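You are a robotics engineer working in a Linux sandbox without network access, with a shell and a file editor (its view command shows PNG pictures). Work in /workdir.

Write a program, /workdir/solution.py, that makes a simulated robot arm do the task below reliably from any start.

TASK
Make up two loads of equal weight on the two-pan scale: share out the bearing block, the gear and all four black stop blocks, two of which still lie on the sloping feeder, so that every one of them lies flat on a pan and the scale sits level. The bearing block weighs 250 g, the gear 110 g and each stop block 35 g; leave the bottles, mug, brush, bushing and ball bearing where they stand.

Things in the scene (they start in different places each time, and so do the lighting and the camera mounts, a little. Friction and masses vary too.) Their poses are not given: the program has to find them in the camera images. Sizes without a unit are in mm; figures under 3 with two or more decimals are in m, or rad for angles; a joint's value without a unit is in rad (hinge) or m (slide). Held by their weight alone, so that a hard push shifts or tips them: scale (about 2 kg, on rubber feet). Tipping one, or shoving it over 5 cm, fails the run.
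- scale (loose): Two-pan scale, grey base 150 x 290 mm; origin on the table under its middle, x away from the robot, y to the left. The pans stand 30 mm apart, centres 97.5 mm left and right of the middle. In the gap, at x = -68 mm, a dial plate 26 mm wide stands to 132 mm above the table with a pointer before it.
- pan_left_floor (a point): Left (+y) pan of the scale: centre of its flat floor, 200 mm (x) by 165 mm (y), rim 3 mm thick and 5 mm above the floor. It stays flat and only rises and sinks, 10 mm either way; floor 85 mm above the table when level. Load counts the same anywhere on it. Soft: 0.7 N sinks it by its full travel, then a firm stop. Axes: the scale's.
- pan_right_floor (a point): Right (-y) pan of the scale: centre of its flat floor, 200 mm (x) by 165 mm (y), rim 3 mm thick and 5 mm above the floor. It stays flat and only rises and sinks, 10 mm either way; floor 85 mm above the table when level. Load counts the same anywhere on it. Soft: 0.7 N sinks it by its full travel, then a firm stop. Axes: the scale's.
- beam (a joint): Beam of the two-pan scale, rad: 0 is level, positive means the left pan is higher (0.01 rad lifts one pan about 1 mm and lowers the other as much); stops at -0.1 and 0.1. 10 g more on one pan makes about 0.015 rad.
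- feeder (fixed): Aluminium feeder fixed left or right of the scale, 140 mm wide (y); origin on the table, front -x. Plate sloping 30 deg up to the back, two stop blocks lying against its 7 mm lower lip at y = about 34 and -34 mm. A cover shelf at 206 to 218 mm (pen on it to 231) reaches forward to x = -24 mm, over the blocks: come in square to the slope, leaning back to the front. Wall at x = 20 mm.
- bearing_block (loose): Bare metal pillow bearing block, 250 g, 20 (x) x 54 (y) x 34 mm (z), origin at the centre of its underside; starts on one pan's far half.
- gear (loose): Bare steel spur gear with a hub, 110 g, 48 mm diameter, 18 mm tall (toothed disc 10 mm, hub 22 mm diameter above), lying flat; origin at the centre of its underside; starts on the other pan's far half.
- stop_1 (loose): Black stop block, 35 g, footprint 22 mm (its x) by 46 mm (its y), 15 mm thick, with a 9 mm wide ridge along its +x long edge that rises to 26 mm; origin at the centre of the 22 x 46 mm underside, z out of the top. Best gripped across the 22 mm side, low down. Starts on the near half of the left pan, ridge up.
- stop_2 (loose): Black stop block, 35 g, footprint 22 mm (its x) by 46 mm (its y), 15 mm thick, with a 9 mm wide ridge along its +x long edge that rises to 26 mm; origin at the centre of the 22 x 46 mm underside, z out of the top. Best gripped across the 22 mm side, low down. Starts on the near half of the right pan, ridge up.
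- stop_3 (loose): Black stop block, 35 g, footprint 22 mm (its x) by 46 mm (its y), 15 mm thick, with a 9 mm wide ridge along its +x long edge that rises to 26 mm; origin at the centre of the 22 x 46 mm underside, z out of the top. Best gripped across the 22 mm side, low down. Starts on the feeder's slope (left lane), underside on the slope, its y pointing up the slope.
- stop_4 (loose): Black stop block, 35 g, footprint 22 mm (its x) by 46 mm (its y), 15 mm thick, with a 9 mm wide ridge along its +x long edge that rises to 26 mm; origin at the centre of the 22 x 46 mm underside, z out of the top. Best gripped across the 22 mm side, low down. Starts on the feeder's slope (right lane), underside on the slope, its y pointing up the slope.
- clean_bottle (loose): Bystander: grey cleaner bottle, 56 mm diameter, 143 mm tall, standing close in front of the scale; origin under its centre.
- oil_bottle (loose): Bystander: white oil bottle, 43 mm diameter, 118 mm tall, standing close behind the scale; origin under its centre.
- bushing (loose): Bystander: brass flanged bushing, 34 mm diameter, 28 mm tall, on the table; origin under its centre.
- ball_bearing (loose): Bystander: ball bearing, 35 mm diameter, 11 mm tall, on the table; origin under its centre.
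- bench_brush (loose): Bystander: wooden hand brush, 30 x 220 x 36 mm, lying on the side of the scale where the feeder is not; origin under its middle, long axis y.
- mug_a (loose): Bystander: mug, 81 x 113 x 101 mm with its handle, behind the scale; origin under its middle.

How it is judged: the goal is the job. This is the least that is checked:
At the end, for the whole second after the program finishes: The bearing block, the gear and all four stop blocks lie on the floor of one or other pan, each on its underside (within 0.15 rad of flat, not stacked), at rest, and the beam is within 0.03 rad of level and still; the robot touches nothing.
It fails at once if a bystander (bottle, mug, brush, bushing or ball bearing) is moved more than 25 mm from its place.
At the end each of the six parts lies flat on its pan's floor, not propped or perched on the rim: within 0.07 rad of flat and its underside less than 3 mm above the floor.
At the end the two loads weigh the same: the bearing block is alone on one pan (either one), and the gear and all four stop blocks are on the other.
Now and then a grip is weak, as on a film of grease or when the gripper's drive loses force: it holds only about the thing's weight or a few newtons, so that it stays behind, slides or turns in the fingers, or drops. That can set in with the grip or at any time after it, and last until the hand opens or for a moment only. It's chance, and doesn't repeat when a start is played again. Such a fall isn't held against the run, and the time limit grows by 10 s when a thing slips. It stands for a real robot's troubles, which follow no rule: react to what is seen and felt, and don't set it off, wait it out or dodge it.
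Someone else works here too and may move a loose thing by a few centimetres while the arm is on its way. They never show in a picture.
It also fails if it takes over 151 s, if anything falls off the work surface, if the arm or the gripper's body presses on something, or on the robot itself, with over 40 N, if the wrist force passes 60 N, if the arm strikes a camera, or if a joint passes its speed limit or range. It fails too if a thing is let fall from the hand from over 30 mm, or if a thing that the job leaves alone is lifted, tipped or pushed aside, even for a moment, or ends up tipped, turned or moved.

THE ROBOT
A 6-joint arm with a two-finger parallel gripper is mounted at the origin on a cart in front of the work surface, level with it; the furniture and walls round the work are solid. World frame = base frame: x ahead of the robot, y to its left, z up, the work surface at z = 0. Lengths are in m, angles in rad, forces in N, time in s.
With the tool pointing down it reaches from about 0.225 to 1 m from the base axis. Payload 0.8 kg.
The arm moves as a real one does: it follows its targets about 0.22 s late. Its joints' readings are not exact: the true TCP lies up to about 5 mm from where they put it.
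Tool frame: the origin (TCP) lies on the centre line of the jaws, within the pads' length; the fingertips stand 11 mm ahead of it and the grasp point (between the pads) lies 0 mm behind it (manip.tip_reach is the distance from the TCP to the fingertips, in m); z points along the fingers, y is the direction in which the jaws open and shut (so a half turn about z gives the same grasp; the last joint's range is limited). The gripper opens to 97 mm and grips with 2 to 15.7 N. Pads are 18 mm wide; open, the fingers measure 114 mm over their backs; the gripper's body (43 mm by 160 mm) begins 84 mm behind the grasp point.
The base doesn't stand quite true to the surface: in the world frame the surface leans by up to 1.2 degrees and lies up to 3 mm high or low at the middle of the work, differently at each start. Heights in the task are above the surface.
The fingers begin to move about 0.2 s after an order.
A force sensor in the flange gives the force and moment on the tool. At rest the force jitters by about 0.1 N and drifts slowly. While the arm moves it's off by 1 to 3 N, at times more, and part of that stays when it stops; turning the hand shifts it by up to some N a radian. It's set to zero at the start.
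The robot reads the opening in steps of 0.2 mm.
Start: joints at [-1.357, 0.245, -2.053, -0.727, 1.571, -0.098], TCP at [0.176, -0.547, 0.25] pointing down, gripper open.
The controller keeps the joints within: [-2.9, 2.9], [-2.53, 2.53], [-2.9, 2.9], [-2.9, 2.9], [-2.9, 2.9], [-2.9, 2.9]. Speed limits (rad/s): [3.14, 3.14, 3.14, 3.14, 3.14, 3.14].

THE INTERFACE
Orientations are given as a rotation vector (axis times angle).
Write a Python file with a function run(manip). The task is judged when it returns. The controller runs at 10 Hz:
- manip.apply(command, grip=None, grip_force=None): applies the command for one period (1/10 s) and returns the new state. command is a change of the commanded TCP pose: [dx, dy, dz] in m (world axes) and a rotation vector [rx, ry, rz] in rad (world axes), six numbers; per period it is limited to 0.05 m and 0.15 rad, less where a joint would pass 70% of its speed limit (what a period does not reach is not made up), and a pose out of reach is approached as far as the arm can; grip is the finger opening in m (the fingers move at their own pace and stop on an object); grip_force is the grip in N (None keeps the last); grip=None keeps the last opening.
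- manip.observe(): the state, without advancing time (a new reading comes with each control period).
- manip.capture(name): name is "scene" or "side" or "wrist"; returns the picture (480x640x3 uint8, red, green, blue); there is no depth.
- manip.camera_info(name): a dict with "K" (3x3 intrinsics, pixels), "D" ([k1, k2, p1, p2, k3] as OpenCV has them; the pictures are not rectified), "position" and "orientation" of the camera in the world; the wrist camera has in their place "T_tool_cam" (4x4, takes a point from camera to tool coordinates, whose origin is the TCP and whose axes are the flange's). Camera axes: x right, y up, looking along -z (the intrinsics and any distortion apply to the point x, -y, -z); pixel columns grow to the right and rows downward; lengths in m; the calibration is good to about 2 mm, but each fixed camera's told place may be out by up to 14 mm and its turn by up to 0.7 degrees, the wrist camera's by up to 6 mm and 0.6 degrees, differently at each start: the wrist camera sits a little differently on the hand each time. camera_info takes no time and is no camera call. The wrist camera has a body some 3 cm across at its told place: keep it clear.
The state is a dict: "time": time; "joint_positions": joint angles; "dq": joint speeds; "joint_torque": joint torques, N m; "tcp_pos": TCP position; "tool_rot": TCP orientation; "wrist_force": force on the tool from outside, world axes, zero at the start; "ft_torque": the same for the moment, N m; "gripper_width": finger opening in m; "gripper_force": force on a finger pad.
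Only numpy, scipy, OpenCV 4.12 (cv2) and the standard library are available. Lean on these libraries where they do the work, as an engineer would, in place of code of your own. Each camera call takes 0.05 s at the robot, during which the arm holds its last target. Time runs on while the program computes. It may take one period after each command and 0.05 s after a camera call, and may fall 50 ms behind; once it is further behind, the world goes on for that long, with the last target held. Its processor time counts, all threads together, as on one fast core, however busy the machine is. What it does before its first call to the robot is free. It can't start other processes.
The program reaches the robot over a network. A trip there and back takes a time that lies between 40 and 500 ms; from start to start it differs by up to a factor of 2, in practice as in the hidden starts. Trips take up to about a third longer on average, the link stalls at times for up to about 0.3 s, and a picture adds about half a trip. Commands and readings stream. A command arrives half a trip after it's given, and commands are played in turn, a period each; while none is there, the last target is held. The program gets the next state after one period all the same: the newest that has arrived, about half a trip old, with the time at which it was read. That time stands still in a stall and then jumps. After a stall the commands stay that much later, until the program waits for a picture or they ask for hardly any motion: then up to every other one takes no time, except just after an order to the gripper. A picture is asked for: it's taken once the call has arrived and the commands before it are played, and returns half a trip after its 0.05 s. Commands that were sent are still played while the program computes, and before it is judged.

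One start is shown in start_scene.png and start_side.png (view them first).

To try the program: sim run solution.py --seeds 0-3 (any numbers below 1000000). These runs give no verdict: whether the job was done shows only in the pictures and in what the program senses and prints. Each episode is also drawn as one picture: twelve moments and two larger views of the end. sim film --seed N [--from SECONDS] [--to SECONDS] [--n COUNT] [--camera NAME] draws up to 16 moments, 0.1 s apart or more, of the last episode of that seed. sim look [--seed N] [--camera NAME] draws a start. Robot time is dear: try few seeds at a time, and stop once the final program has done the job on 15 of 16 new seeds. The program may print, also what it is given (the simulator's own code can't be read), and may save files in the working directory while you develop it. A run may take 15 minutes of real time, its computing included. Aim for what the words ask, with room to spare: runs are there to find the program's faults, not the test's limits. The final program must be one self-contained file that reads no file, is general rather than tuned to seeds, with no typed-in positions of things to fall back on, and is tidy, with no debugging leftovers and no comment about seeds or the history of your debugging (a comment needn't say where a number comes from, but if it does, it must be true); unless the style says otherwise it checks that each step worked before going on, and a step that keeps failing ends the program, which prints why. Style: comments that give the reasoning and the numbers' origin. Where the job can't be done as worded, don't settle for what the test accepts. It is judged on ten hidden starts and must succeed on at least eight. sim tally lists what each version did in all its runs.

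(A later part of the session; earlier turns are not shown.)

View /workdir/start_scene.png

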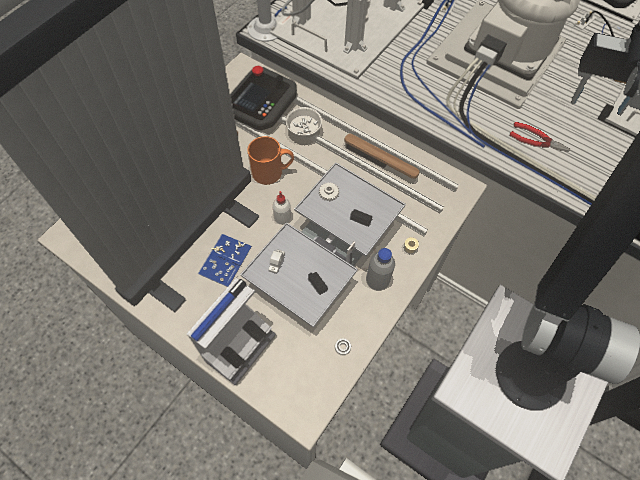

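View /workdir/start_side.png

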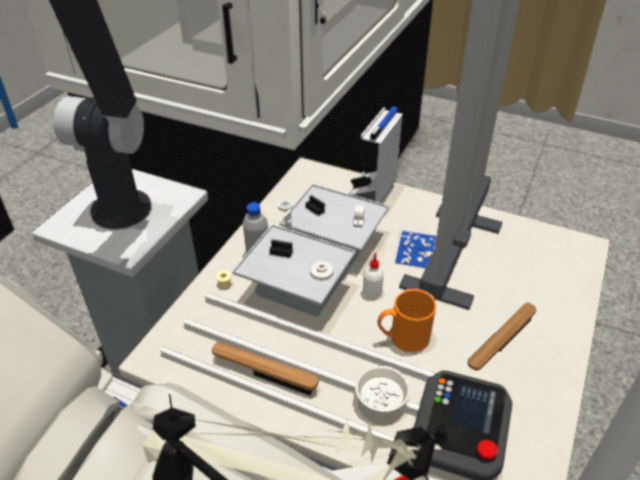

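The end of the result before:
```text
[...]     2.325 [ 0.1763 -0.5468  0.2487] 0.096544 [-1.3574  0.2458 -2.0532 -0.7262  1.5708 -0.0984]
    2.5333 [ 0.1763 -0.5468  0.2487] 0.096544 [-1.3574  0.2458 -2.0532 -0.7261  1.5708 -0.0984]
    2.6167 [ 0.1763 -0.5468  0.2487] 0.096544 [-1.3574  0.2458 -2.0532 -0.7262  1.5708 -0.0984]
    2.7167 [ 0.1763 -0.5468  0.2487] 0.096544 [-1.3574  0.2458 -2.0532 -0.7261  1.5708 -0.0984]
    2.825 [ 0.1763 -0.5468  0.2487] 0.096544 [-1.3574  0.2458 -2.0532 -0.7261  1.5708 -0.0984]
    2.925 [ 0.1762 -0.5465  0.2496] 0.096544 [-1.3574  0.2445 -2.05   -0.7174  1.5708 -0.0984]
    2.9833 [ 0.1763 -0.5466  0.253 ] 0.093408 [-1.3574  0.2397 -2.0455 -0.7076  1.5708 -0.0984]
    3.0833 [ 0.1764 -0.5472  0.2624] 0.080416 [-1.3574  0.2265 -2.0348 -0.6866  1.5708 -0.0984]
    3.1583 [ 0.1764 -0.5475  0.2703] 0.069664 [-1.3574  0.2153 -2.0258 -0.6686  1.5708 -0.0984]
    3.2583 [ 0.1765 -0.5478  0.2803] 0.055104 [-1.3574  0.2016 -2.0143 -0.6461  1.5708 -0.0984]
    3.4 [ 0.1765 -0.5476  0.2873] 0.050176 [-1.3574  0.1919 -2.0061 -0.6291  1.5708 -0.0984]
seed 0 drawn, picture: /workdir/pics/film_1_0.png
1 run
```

```bash
cd /workdir; cat > o.py <<'E'
import cv2,numpy as np
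from scipy.spatial.transform import Rotation as R
K=np.array([[533.4772,0,313.682],[0,533.4772,234.4413],[0,0,1]]);D=np.array([-0.0437,0,0,0,0])
p=np.array([0.223,0.48,1.1526]);Rc=R.from_rotvec([0.204,-0.6294,-2.5202]).as_matrix()@np.diag([1,-1,-1])
im=cv2.imread('pics/look_1.png')
out=[]
for z in (0,0.085):
    xs=1.1-np.arange(900)*0.001; ys=0.55-np.arange(1000)*0.001
    X,Y=np.meshgrid(xs,ys,indexing='ij');P=np.stack([X,Y,X*0+z],-1).reshape(-1,3)
    uv=cv2.projectPoints((P-p)@Rc,np.zeros(3),np.zeros(3),K,D)[0].reshape(900,1000,2).astype('f4')
    o=cv2.remap(im,uv[...,0],uv[...,1],cv2.INTER_CUBIC)
    for i in range(0,900,100): cv2.line(o,(0,i),(1000,i),(0,255,0)); cv2.putText(o,'%.1f'%xs[i],(0,i),0,.5,(0,0,255))
    for i in range(50,1000,100): cv2.line(o,(i,0),(i,900),(0,255,0)); cv2.putText(o,'%.1f'%ys[i],(i,20),0,.5,(0,0,255))
    out.append(o)
cv2.imwrite('m.png',np.hstack(out))
E
python3 o.py
```

View /workdir/m.png

View /workdir/pics/film_1_0.png

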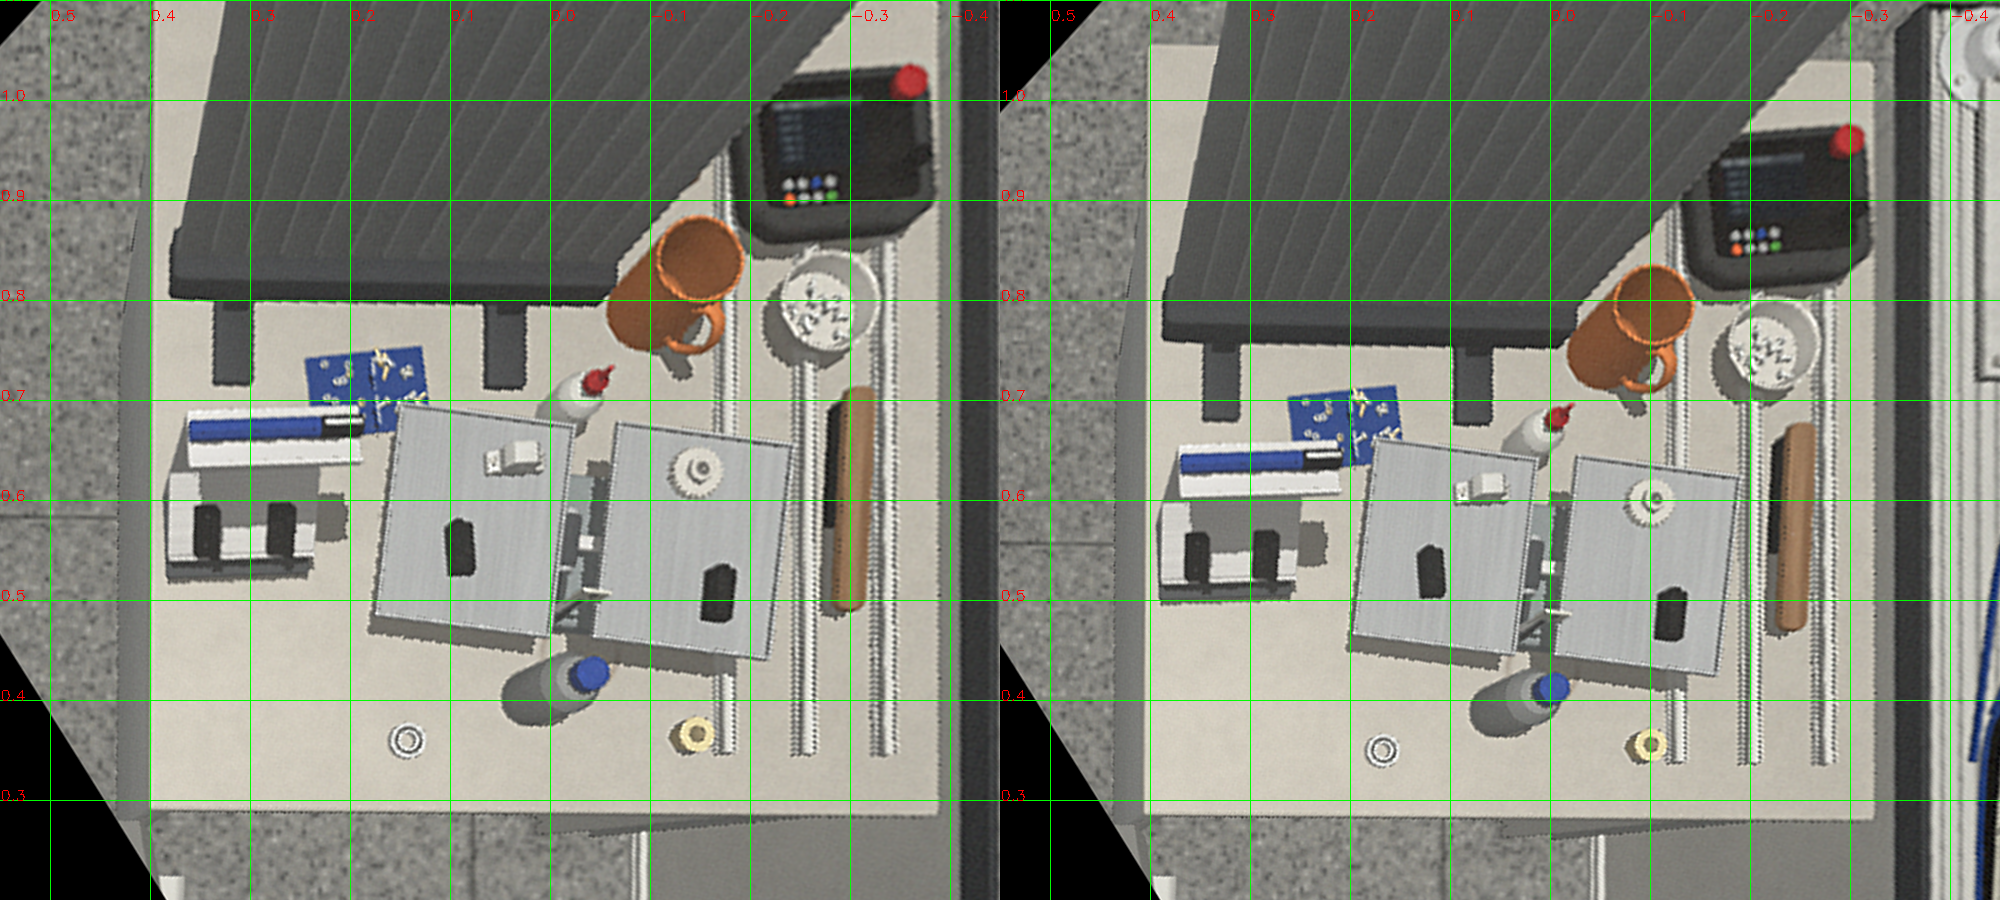

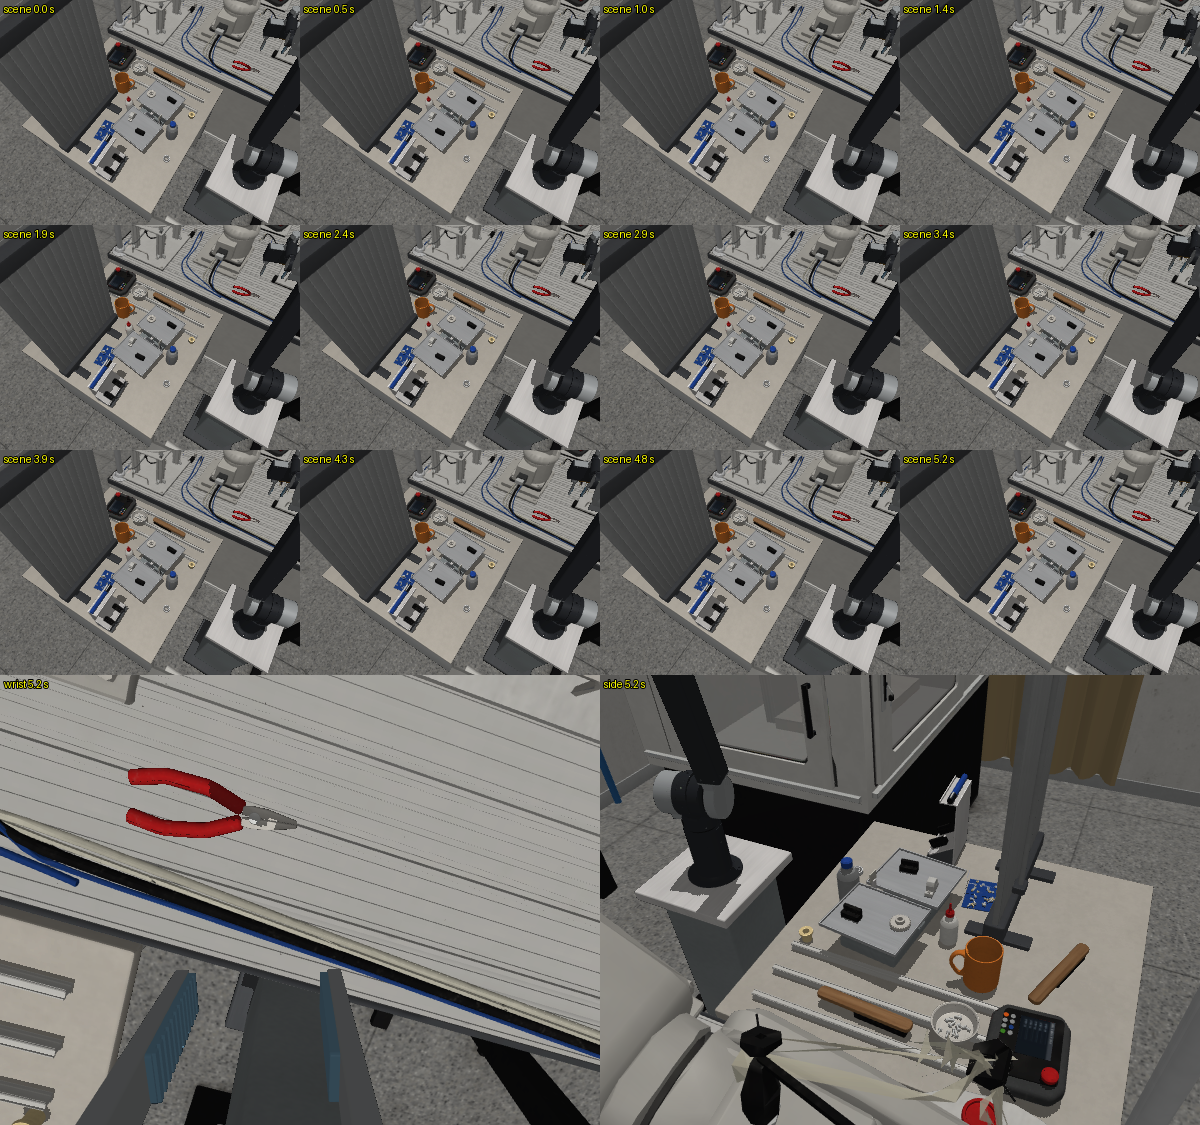

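```bash
cd /workdir; cat > p1.py <<'E'
import numpy as np, cv2, pickle, time
from scipy.spatial.transform import Rotation as R
def down(yaw,tilt=0,spin=0): return R.from_euler('z',yaw)*R.from_euler('y',-tilt)*R.from_euler('x',np.pi)*R.from_euler('z',spin)
def run(m):
    s=m.observe(); cur=[s['tcp_pos'].copy(),R.from_rotvec(s['tool_rot'])]
    log=[];shots=[]
    def move(p,r,grip=None,v=.3,w=.9):
        p=np.array(p);dp=p-cur[0];dr=(r*cur[1].inv()).as_rotvec()
        n=int(max(np.linalg.norm(dp)/v,np.linalg.norm(dr)/w)*15)+3
        t=np.linspace(0,1,n+1);t=np.diff(t*t*(3-2*t))
        for a in t: log.append(m.apply(np.r_[dp*a,dr*a],grip=grip))
        cur[:]=p,r
    def shot(name='wrist'):
        for i in range(5): log.append(m.apply(np.zeros(6)))
        im=m.capture(name); s=m.apply(np.zeros(6)); shots.append((name,im,s))
        print(len(shots)-1,round(s['time'],2),np.round(s['tcp_pos']-cur[0],4),np.round((R.from_rotvec(s['tool_rot'])*cur[1].inv()).as_rotvec(),4),np.round(s['joint_positions'],2),np.round(s['wrist_force'],2))
    shot('scene');shot('side')
    im=shots[0][1].astype(int); left=((im[280:380,150:260,2]-im[280:380,150:260,0])>60).sum()>330
    left=((im[300:380,150:260,2]-im[300:380,150:260,0])>60).sum()>100
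    y=.31 if left else -.29
    move([.3,-.42,.36],down(-.9))
    move([.52,0,.32],down(0));shot()
    move([.52,0,.32],down(0),grip=.045);shot()
    move([.52,0,.32],down(0),grip=.0);shot();shot()
    move([.50,.1,.2],down(0),grip=.05);shot()
    move([.50,-.1,.2],down(0));shot()
    move([.50,-.1,.2],down(-1.2));shot()
    move([.42,y*.5,.3],down(0))
    move([.42,y,.28],down(0,.52));shot()
    move([.42,y,.2],down(0,.52));shot()
    move([.40,y,.15],down(0,.8));shot()
    move([.40,y,.28],down(0,.3))
    move([.45,y*.45,.26],down(np.sign(y)*1.0,.6));shot()
    pickle.dump(dict(shots=shots,log=log,info={c:m.camera_info(c) for c in('scene','side','wrist')}),open('d/a%d.pkl'%(time.time()*1000%1e9),'wb'))
E
sim run p1.py --seeds 0; sim run p1.py --seeds 4; ls d
```

```text
seed 0: ran (37.72 s)
  peaks (forces smoothed over 0.04 s; joint_speed as a share of its limit): {'wrist_N': 0.65, 'joint_speed': 0.51}
  printed:
    0 1.19 [ 0.  0. -0.] [ 0.  0. -0.] [-1.36  0.25 -2.05 -0.73  1.57 -0.1 ] [-0.19 -0.24  0.13]
    1 2.74 [ 0.  0. -0.] [ 0.  0. -0.] [-1.36  0.25 -2.05 -0.73  1.57 -0.1 ] [ 0.1  -0.13 -0.21]
    2 8.08 [ 0.0001 -0.0005  0.0008] [-0.0002 -0.002  -0.0001] [-0.11  0.04 -2.08 -0.56  1.57 -0.11] [-8.12 -3.78 -0.35]
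    3 9.98 [ 0.0001 -0.0005  0.0008] [-0.0002 -0.002   0.    ] [-0.11  0.04 -2.08 -0.56  1.57 -0.11] [-8.4  -3.8  -0.24]
    4 11.73 [ 0.0001 -0.0005  0.0008] [-0.0002 -0.002  -0.    ] [-0.11  0.04 -2.08 -0.56  1.57 -0.11] [-8.32 -3.83 -0.21]
    5 13.06 [ 0.0001 -0.0005  0.0008] [-0.0002 -0.002  -0.    ] [-0.11  0.04 -2.08 -0.56  1.57 -0.11] [-8.46 -3.97 -0.34]
    6 15.54 [ 0.0002 -0.0005  0.0009] [ 0.0002 -0.0023 -0.0002] [ 0.09  0.22 -2.26 -0.91  1.57  0.09] [-8.89 -4.44  0.14]
    7 18.28 [ 0.0001 -0.0004  0.0007] [-0.0005 -0.0019  0.0002] [-0.31  0.22 -2.26 -0.91  1.57 -0.31] [-8.28 -3.52 -0.38]
    8 21.99 [ 0.0002 -0.0009  0.0009] [-0.002  -0.0009 -0.0008] [-0.31  0.22 -2.26 -0.91  1.57  0.89] [-0.34  0.75 -0.4 ]
    9 26.91 [ 0.0002 -0.0005  0.0009] [ 0.     -0.0022 -0.0001] [ 0.64  0.16 -2.38 -1.4   1.27  0.57] [-7.42 -4.17 -3.61]
    10 28.92 [ 0.0001 -0.0004  0.001 ] [ 0.0001 -0.0024 -0.    ] [ 0.64  0.38 -2.45 -1.69  1.27  0.57] [-7.35 -3.91 -3.44]
    11 31.2 [ 0.0001 -0.0005  0.0009] [ 0.0002 -0.0022 -0.0004] [ 0.74  0.75 -2.52 -2.35  1.07  0.56] [-5.62 -3.79 -4.37]
    12 35.8 [-0.     -0.0004  0.0007] [ 0.0016 -0.0011 -0.0001] [-0.03  0.1  -2.53 -1.4   2.08 -0.94] [ -8.01 -10.31  -3.94]
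seed 0 drawn, picture: /workdir/pics/film_2_0.png
1 run
seed 4: ran (35.0 s)
  peaks (forces smoothed over 0.04 s; joint_speed as a share of its limit): {'wrist_N': 0.71, 'joint_speed': 0.48}
  printed:
    0 1.18 [-0.  0.  0.] [-0.  0. -0.] [-1.36  0.25 -2.05 -0.73  1.57 -0.1 ] [-0.12  0.15 -0.23]
    1 2.4 [ 0. -0.  0.] [-0. -0.  0.] [-1.36  0.25 -2.05 -0.73  1.57 -0.1 ] [-0.02 -0.16 -0.11]
    2 7.46 [ 0.     -0.0006  0.0008] [-0.0002 -0.0021 -0.0002] [-0.11  0.04 -2.08 -0.56  1.57 -0.11] [ 5.02 -1.31  0.13]
    3 9.1 [ 0.0001 -0.0005  0.0008] [-0.0002 -0.002   0.    ] [-0.11  0.04 -2.08 -0.56  1.57 -0.11] [ 5.07 -1.15 -0.05]
    4 10.61 [ 0.0001 -0.0005  0.0008] [-0.0002 -0.0021  0.    ] [-0.11  0.04 -2.08 -0.56  1.57 -0.11] [ 5.15 -1.19  0.09]
    5 11.87 [ 0.0001 -0.0005  0.0008] [-0.0002 -0.0021  0.    ] [-0.11  0.04 -2.08 -0.56  1.57 -0.11] [ 5.1 -1.3 -0.1]
    6 14.07 [ 0.0002 -0.0005  0.001 ] [ 0.0002 -0.0024 -0.0002] [ 0.09  0.22 -2.26 -0.91  1.57  0.09] [ 5.28 -1.55  0.33]
    7 16.69 [ 0.0001 -0.0005  0.0008] [-0.0006 -0.002   0.0001] [-0.31  0.22 -2.26 -0.91  1.57 -0.31] [ 4.02 -1.12  0.31]
    8 20.34 [ 0.0002 -0.001   0.001 ] [-0.0021 -0.001  -0.0008] [-0.31  0.22 -2.26 -0.91  1.57  0.89] [0.15 0.53 0.01]
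    9 25.0 [ 0.0002 -0.0004  0.001 ] [-0.0006 -0.0023  0.0002] [-0.87  0.1  -2.41 -1.3   1.96 -0.8 ] [ 3.06 -0.9   0.9 ]
    10 26.93 [ 0.0001 -0.0005  0.0009] [-0.0004 -0.0023 -0.0001] [-0.87  0.33 -2.48 -1.6   1.96 -0.8 ] [ 2.99 -0.91  0.73]
    11 28.96 [ 0.0002 -0.0005  0.0009] [-0.0004 -0.0022 -0.    ] [-0.99  0.7  -2.59 -2.23  2.22 -0.82] [ 2.62 -1.69  0.66]
    12 33.26 [ 0.     -0.0005  0.0008] [-0.0018 -0.001  -0.0001] [-0.24  0.16 -2.54 -1.59  1.17  0.67] [-0.3   0.26  0.66]
seed 4 drawn, picture: /workdir/pics/film_3_4.png
1 run
a220832494.pkl
a220858630.pkl
```

```bash
cd /workdir; mv d/a220832494.pkl d/a0.pkl; mv d/a220858630.pkl d/a4.pkl; python3 -c "
import cv2,numpy as np,pickle
for k in '04':
    d=pickle.load(open(f'd/a{k}.pkl','rb'));print(d['info'])
    im=[d['shots'][i][1][...,::-1] for i in (2,3,4,6,7,9,10,11,12)]
    cv2.imwrite(f'm{k}.png',np.vstack([np.hstack(im[i:i+3]) for i in (0,3,6)]))
"
```

View /workdir/m0.png

View /workdir/m4.png

View /workdir/pics/film_2_0.png

```text
{'scene': {'K': array([[533.47723181,   0.        , 313.68203349],
       [  0.        , 533.47723181, 234.44126532],
       [  0.        ,   0.        ,   1.        ]]), 'D': array([-0.04373056,  0.        ,  0.        ,  0.        ,  0.        ]), 'position': array([0.22296441, 0.48002953, 1.1526346 ]), 'orientation': array([ 0.20397011, -0.62943499, -2.52024551])}, 'side': {'K': array([[623.68450831,   0.        , 329.37954119],
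       [  0.        , 623.68450831, 249.04376914],
       [  0.        ,   0.        ,   1.        ]]), 'D': array([-0.05075688,  0.        ,  0.        ,  0.        ,  0.        ]), 'position': array([ 0.9703249 , -0.90232471,  0.9287549 ]), 'orientation': array([0.85143417, 0.1942899 , 0.37923869])}, 'wrist': {'K': array([[442.12552955,   0.        , 319.59169985],
       [  0.        , 442.12552955, 239.82924816],
       [  0.        ,   0.        ,   1.        ]]), 'D': array([0.03216348, 0.        , 0.        , 0.        , 0.        ]), 'T_tool_cam': array([[ 7.78920306e-05,  9.53362482e-01,  3.01827720e-01,
         8.21886287e-02],
       [ 9.99999978e-01, -1.57582109e-05, -2.08293466e-04,
         1.86587955e-02],
       [-1.93822910e-04,  3.01827730e-01, -9.53362462e-01,
        -1.41710495e-01],
       [ 0.00000000e+00,  0.00000000e+00,  0.00000000e+00,
         1.00000000e+00]])}}
{'scene': {'K': array([[533.47723181,   0.        , 313.68203349],
       [  0.        , 533.47723181, 234.44126532],
       [  0.        ,   0.        ,   1.        ]]), 'D': array([-0.04373056,  0.        ,  0.        ,  0.        ,  0.        ]), 'position': array([0.24689414, 0.52497682, 1.17349512]), 'orientation': array([ 0.17592786, -0.64589128, -2.45750784])}, 'side': {'K': array([[623.68450831,   0.        , 329.37954119],
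       [  0.        , 623.68450831, 249.04376914],
       [  0.        ,   0.        ,   1.        ]]), 'D': array([-0.05075688,  0.        ,  0.        ,  0.        ,  0.        ]), 'position': array([ 0.98777367, -0.88585444,  0.96267071]), 'orientation': array([0.82922379, 0.1825483 , 0.41456085])}, 'wrist': {'K': array([[442.12552955,   0.        , 319.59169985],
       [  0.        , 442.12552955, 239.82924816],
       [  0.        ,   0.        ,   1.        ]]), 'D': array([0.03216348, 0.        , 0.        , 0.        , 0.        ]), 'T_tool_cam': array([[ 7.78920306e-05,  9.53362482e-01,  3.01827720e-01,
         8.21886953e-02],
       [ 9.99999978e-01, -1.57582109e-05, -2.08293466e-04,
         1.86573544e-02],
       [-1.93822910e-04,  3.01827730e-01, -9.53362462e-01,
        -1.41710130e-01],
       [ 0.00000000e+00,  0.00000000e+00,  0.00000000e+00,
         1.00000000e+00]])}}
```

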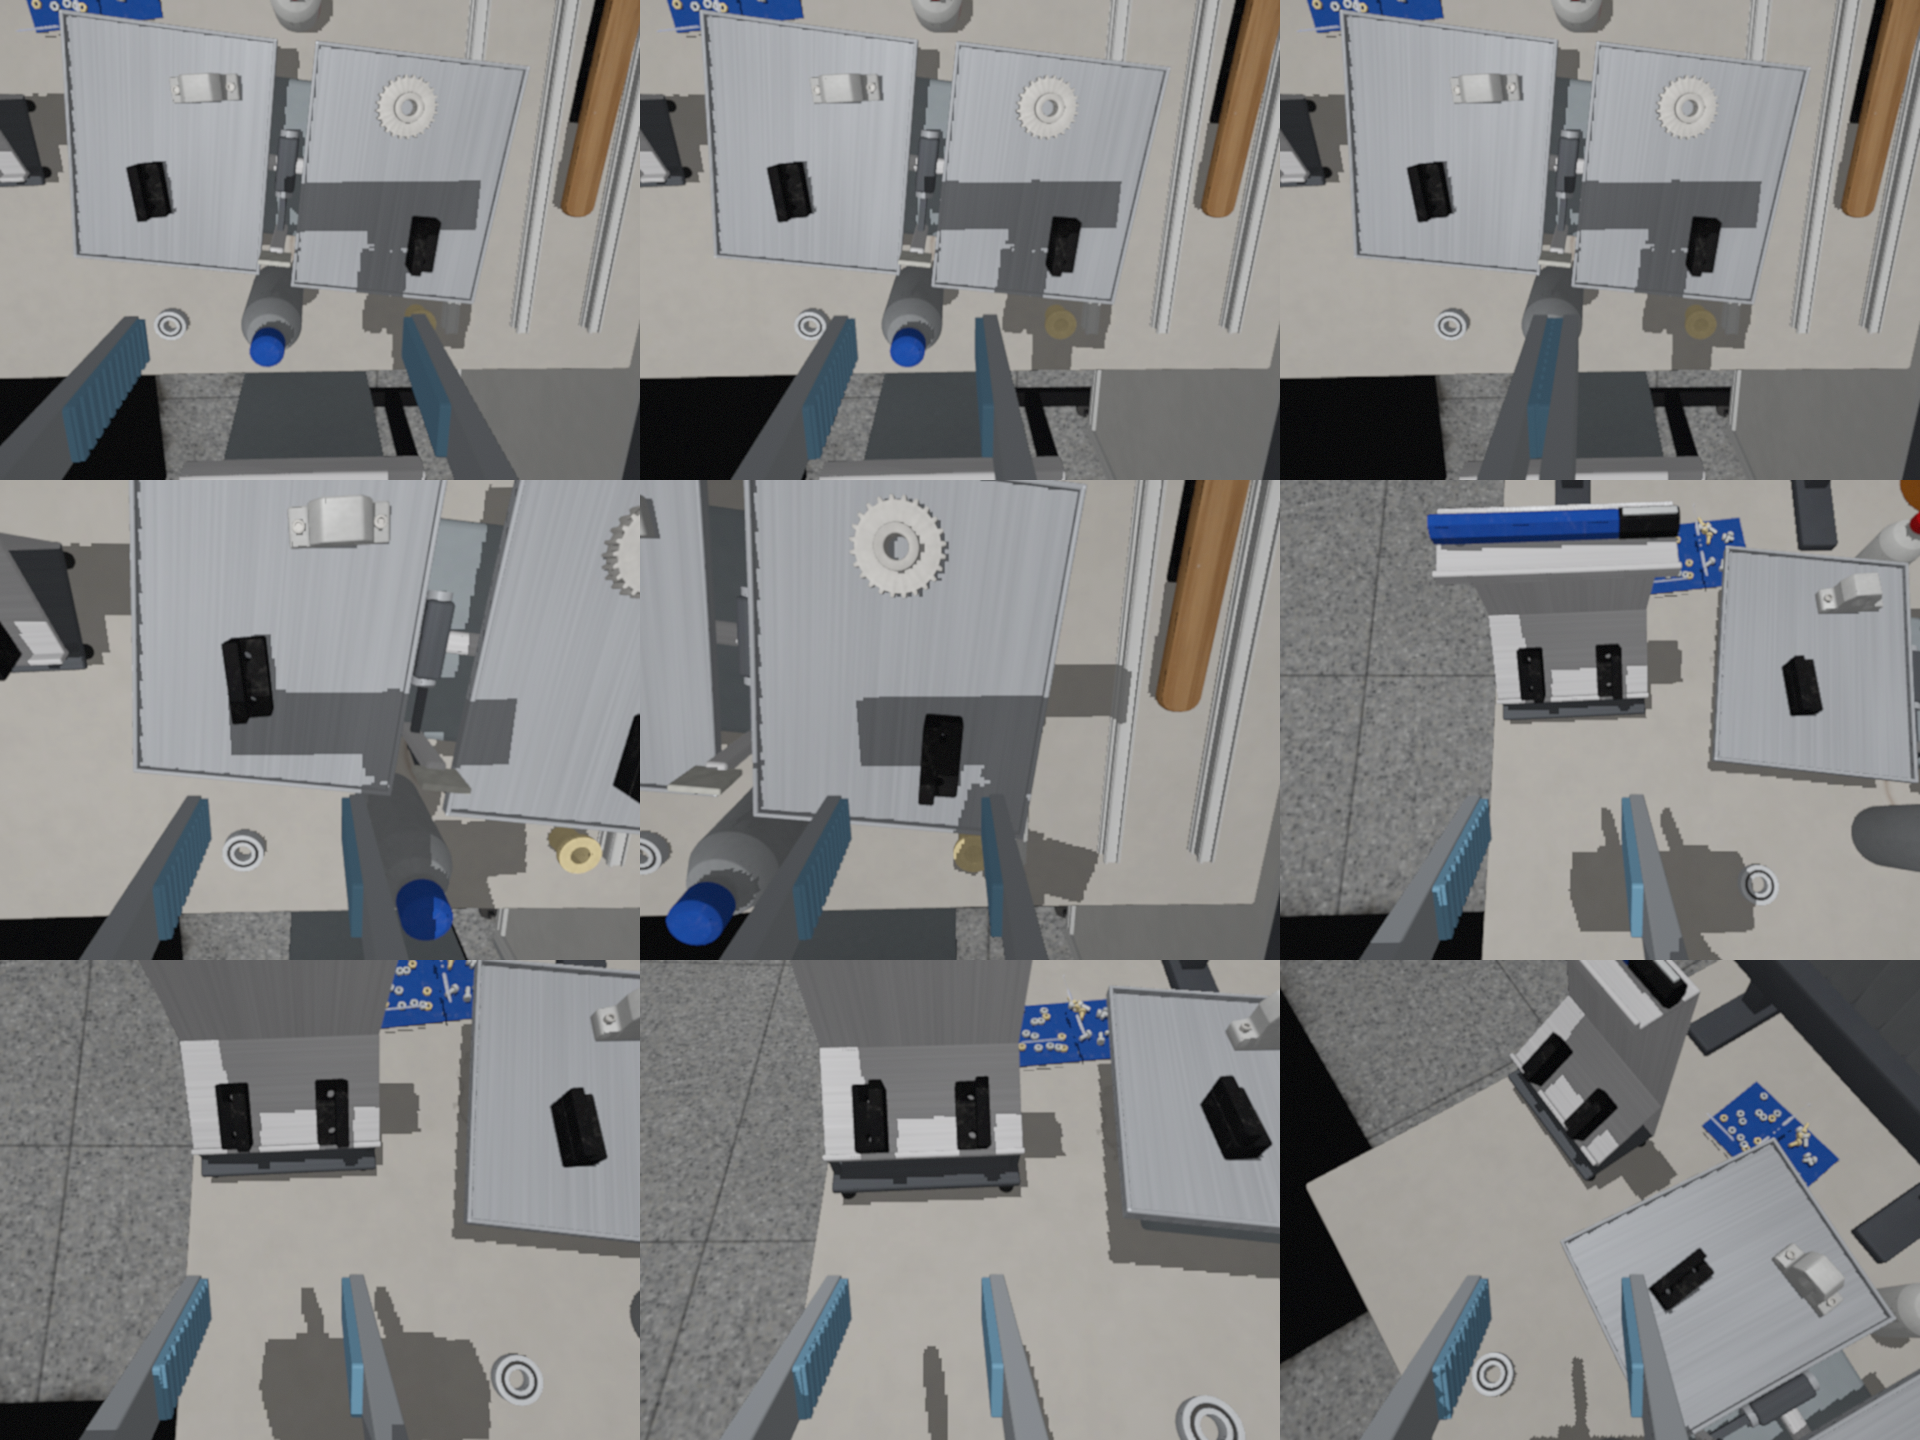

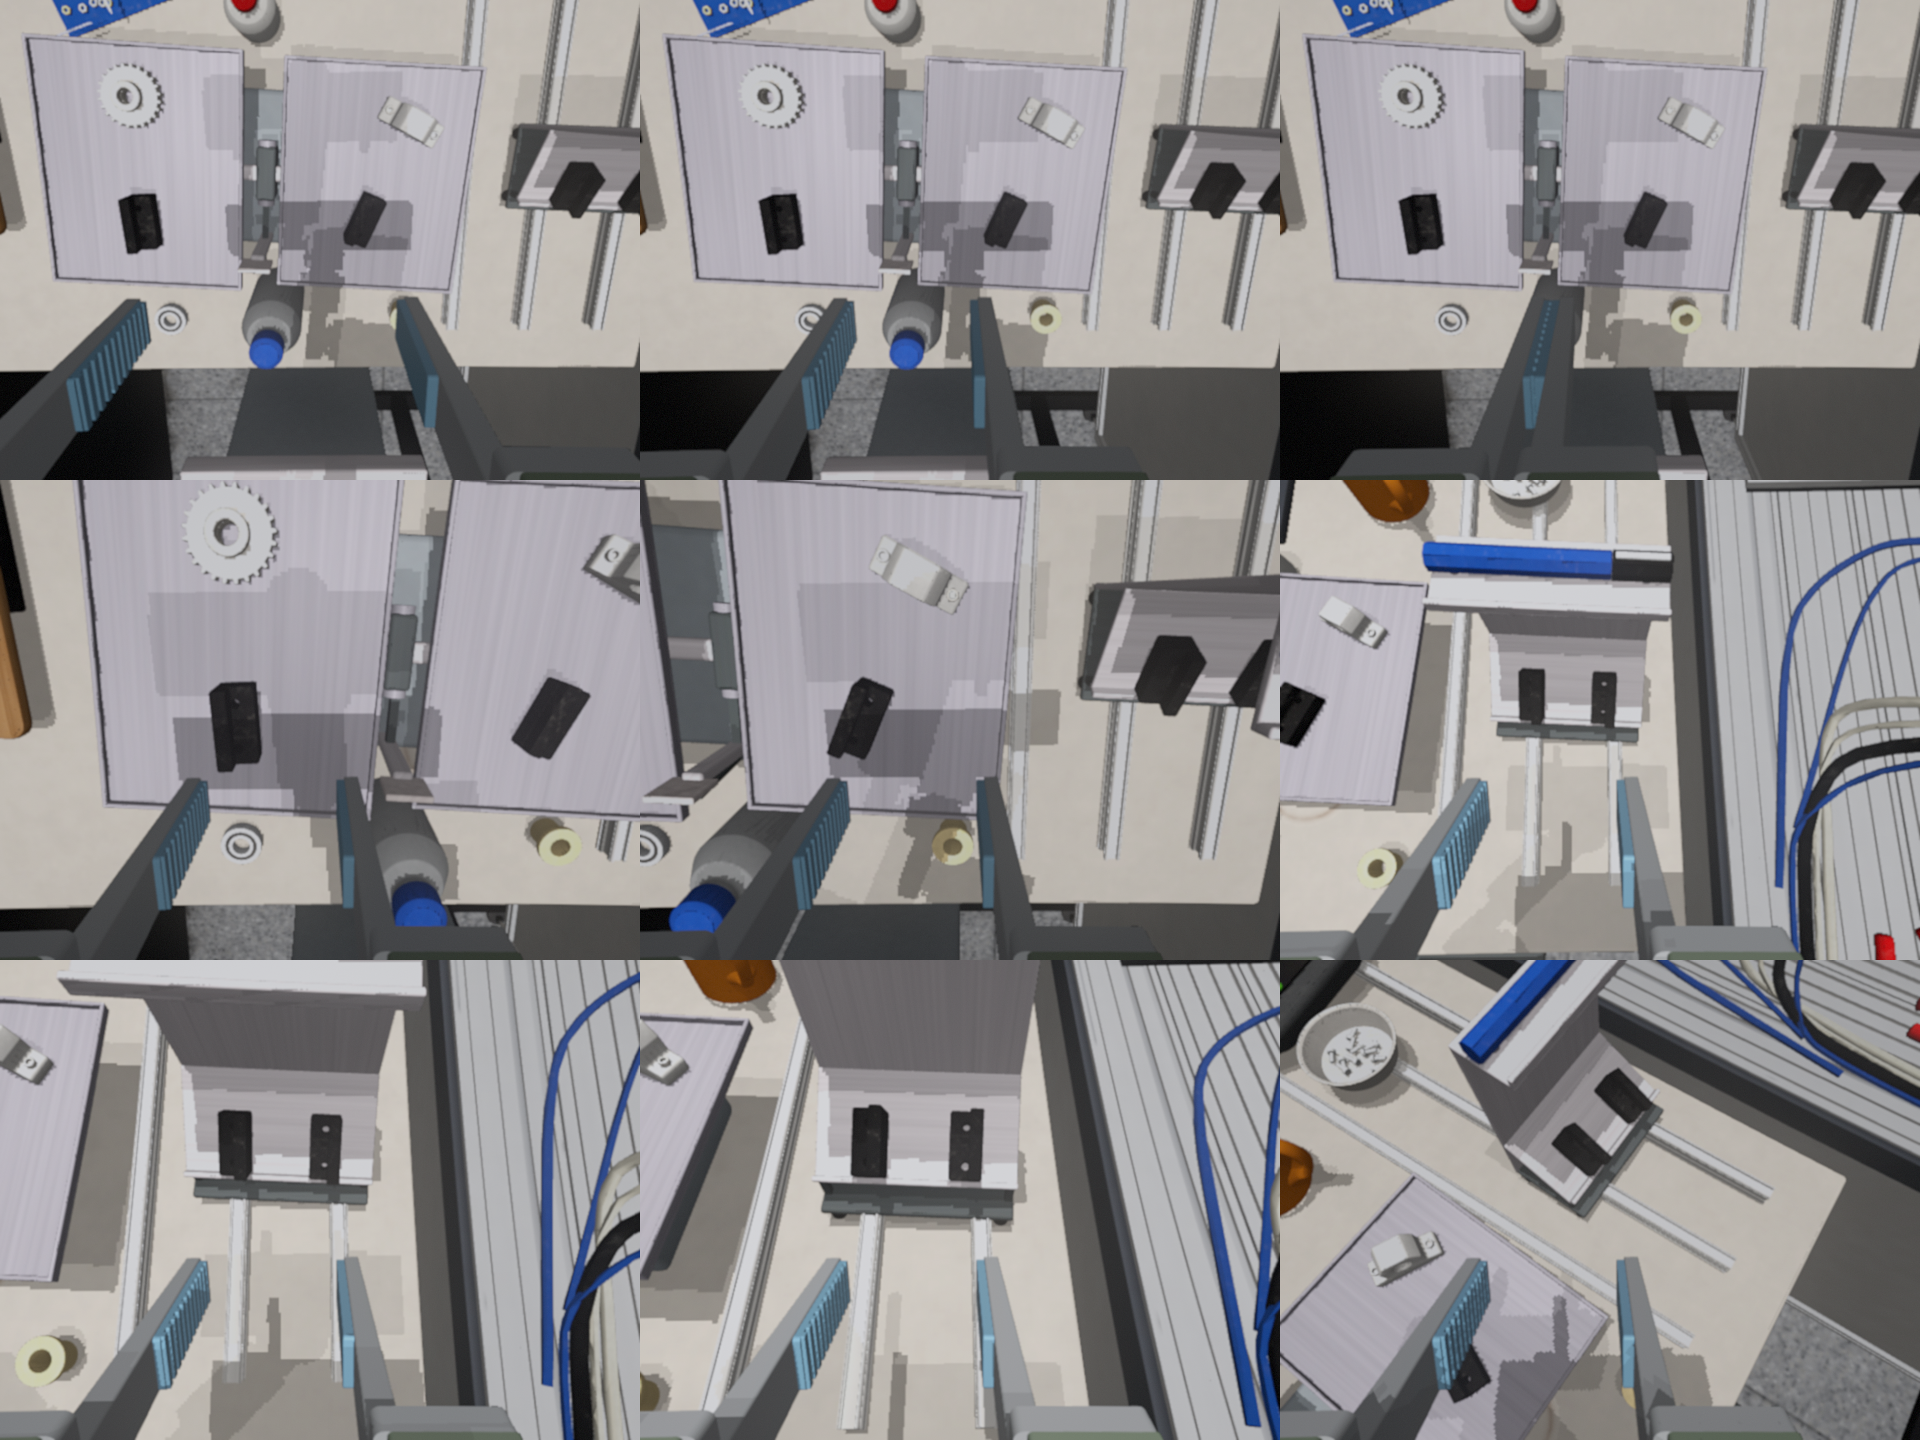

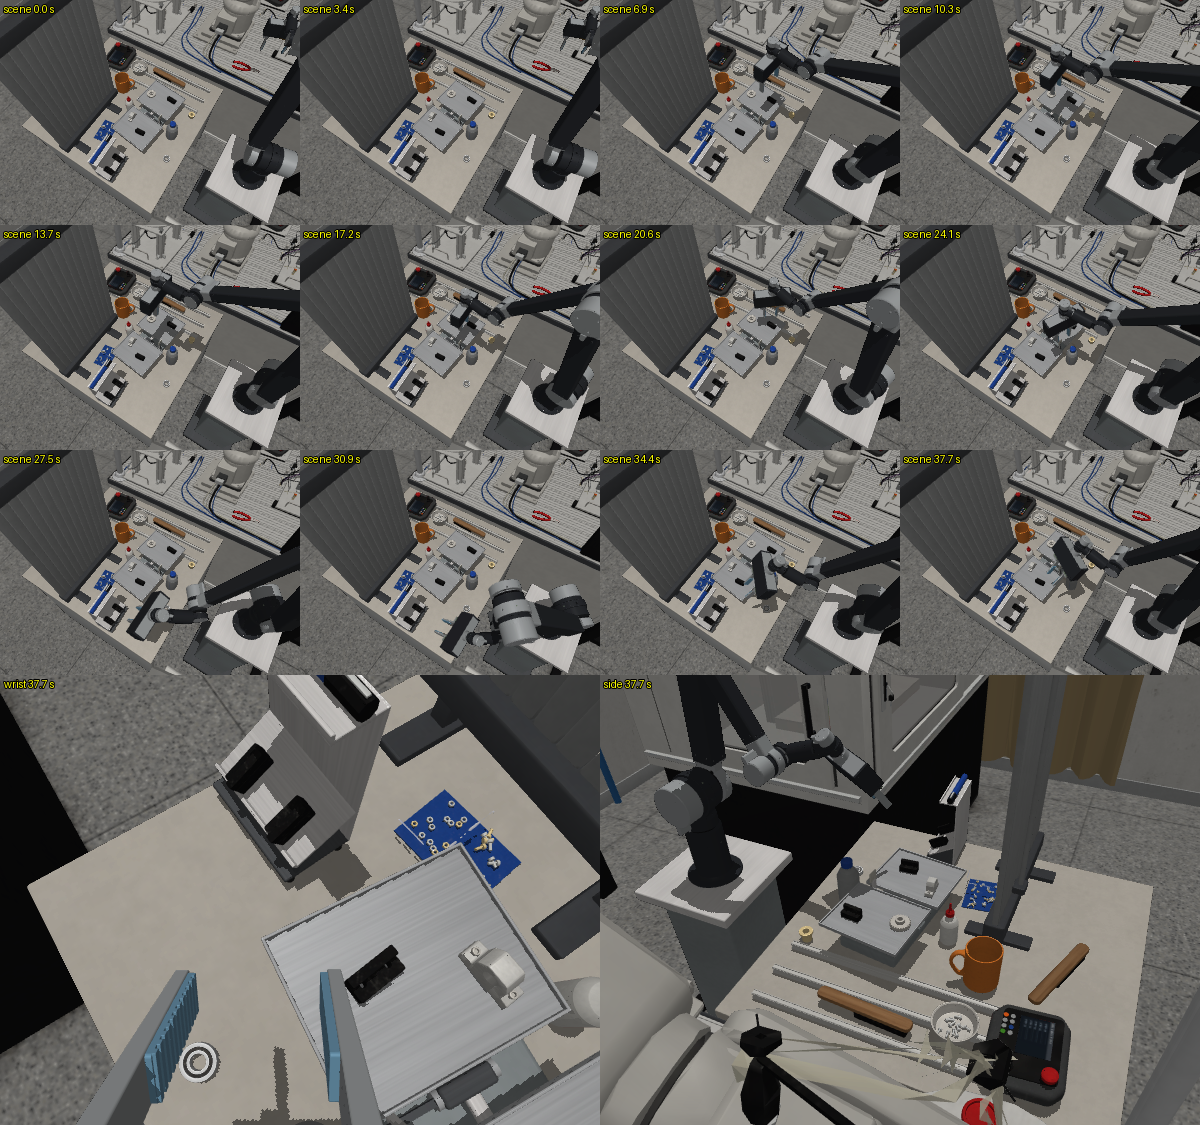

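```bash
cd /workdir; python3 -c "
import cv2,numpy as np,pickle
rows=[]
for k in '04':
    d=pickle.load(open(f'd/a{k}.pkl','rb'));S=d['shots']
    z=lambda i,x,y,w=160:cv2.resize(S[i][1][y:y+w,x:x+w,::-1],(480,480),interpolation=cv2.INTER_CUBIC)
    rows.append(np.hstack([z(2,30,290,180),z(2,330,290,180),z(10,170,100,220),z(6,90,150,200)]))
    print([round(s[2]['gripper_width'],4) for s in S])
    for i in (2,6,7,10):
        g=S[i][1].max(2)[:300]; print(np.histogram(g,np.arange(0,130,10))[0])
cv2.imwrite('m.png',(np.vstack(rows)/255.)**.7*255)
"
```

View /workdir/m.png

```text
[0.0965, 0.0965, 0.0965, 0.045, 0.0004, 0.0004, 0.05, 0.05, 0.05, 0.05, 0.05, 0.05, 0.05]
[  432  1730  1558   801  2102   309   339  1756  2896 17400  2858  2638]
[  130  2390  1711   851  3182  1259   455   562  5682 16515 10269  3856]
[  411  2407   478   136   107   113   122  6374  4972 19486  3027  2691]
[  152  2442  3598   672  1632   427   546   673  1868 22035 12781 34926]
[0.0965, 0.0965, 0.0965, 0.045, 0.0004, 0.0004, 0.05, 0.05, 0.05, 0.05, 0.05, 0.05, 0.05]
[   9  342  659 1796 2285  776 1631 1437 2500 2625 3767 8506]
[1057  222  183 2684 2794 2077 1189 1529 2211 3887 4144 8287]
[    0     0   339  5080  2325  2427  2302  3187  4660 11793  5616  8757]
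[    0     0   263  1593  3556  3112  1559  3357 12328 16865  3141  3553]
[ WARN:0@0.209] global loadsave.cpp:1063 imwrite_ Unsupported depth image for selected encoder is fallbacked to CV_8U.
```

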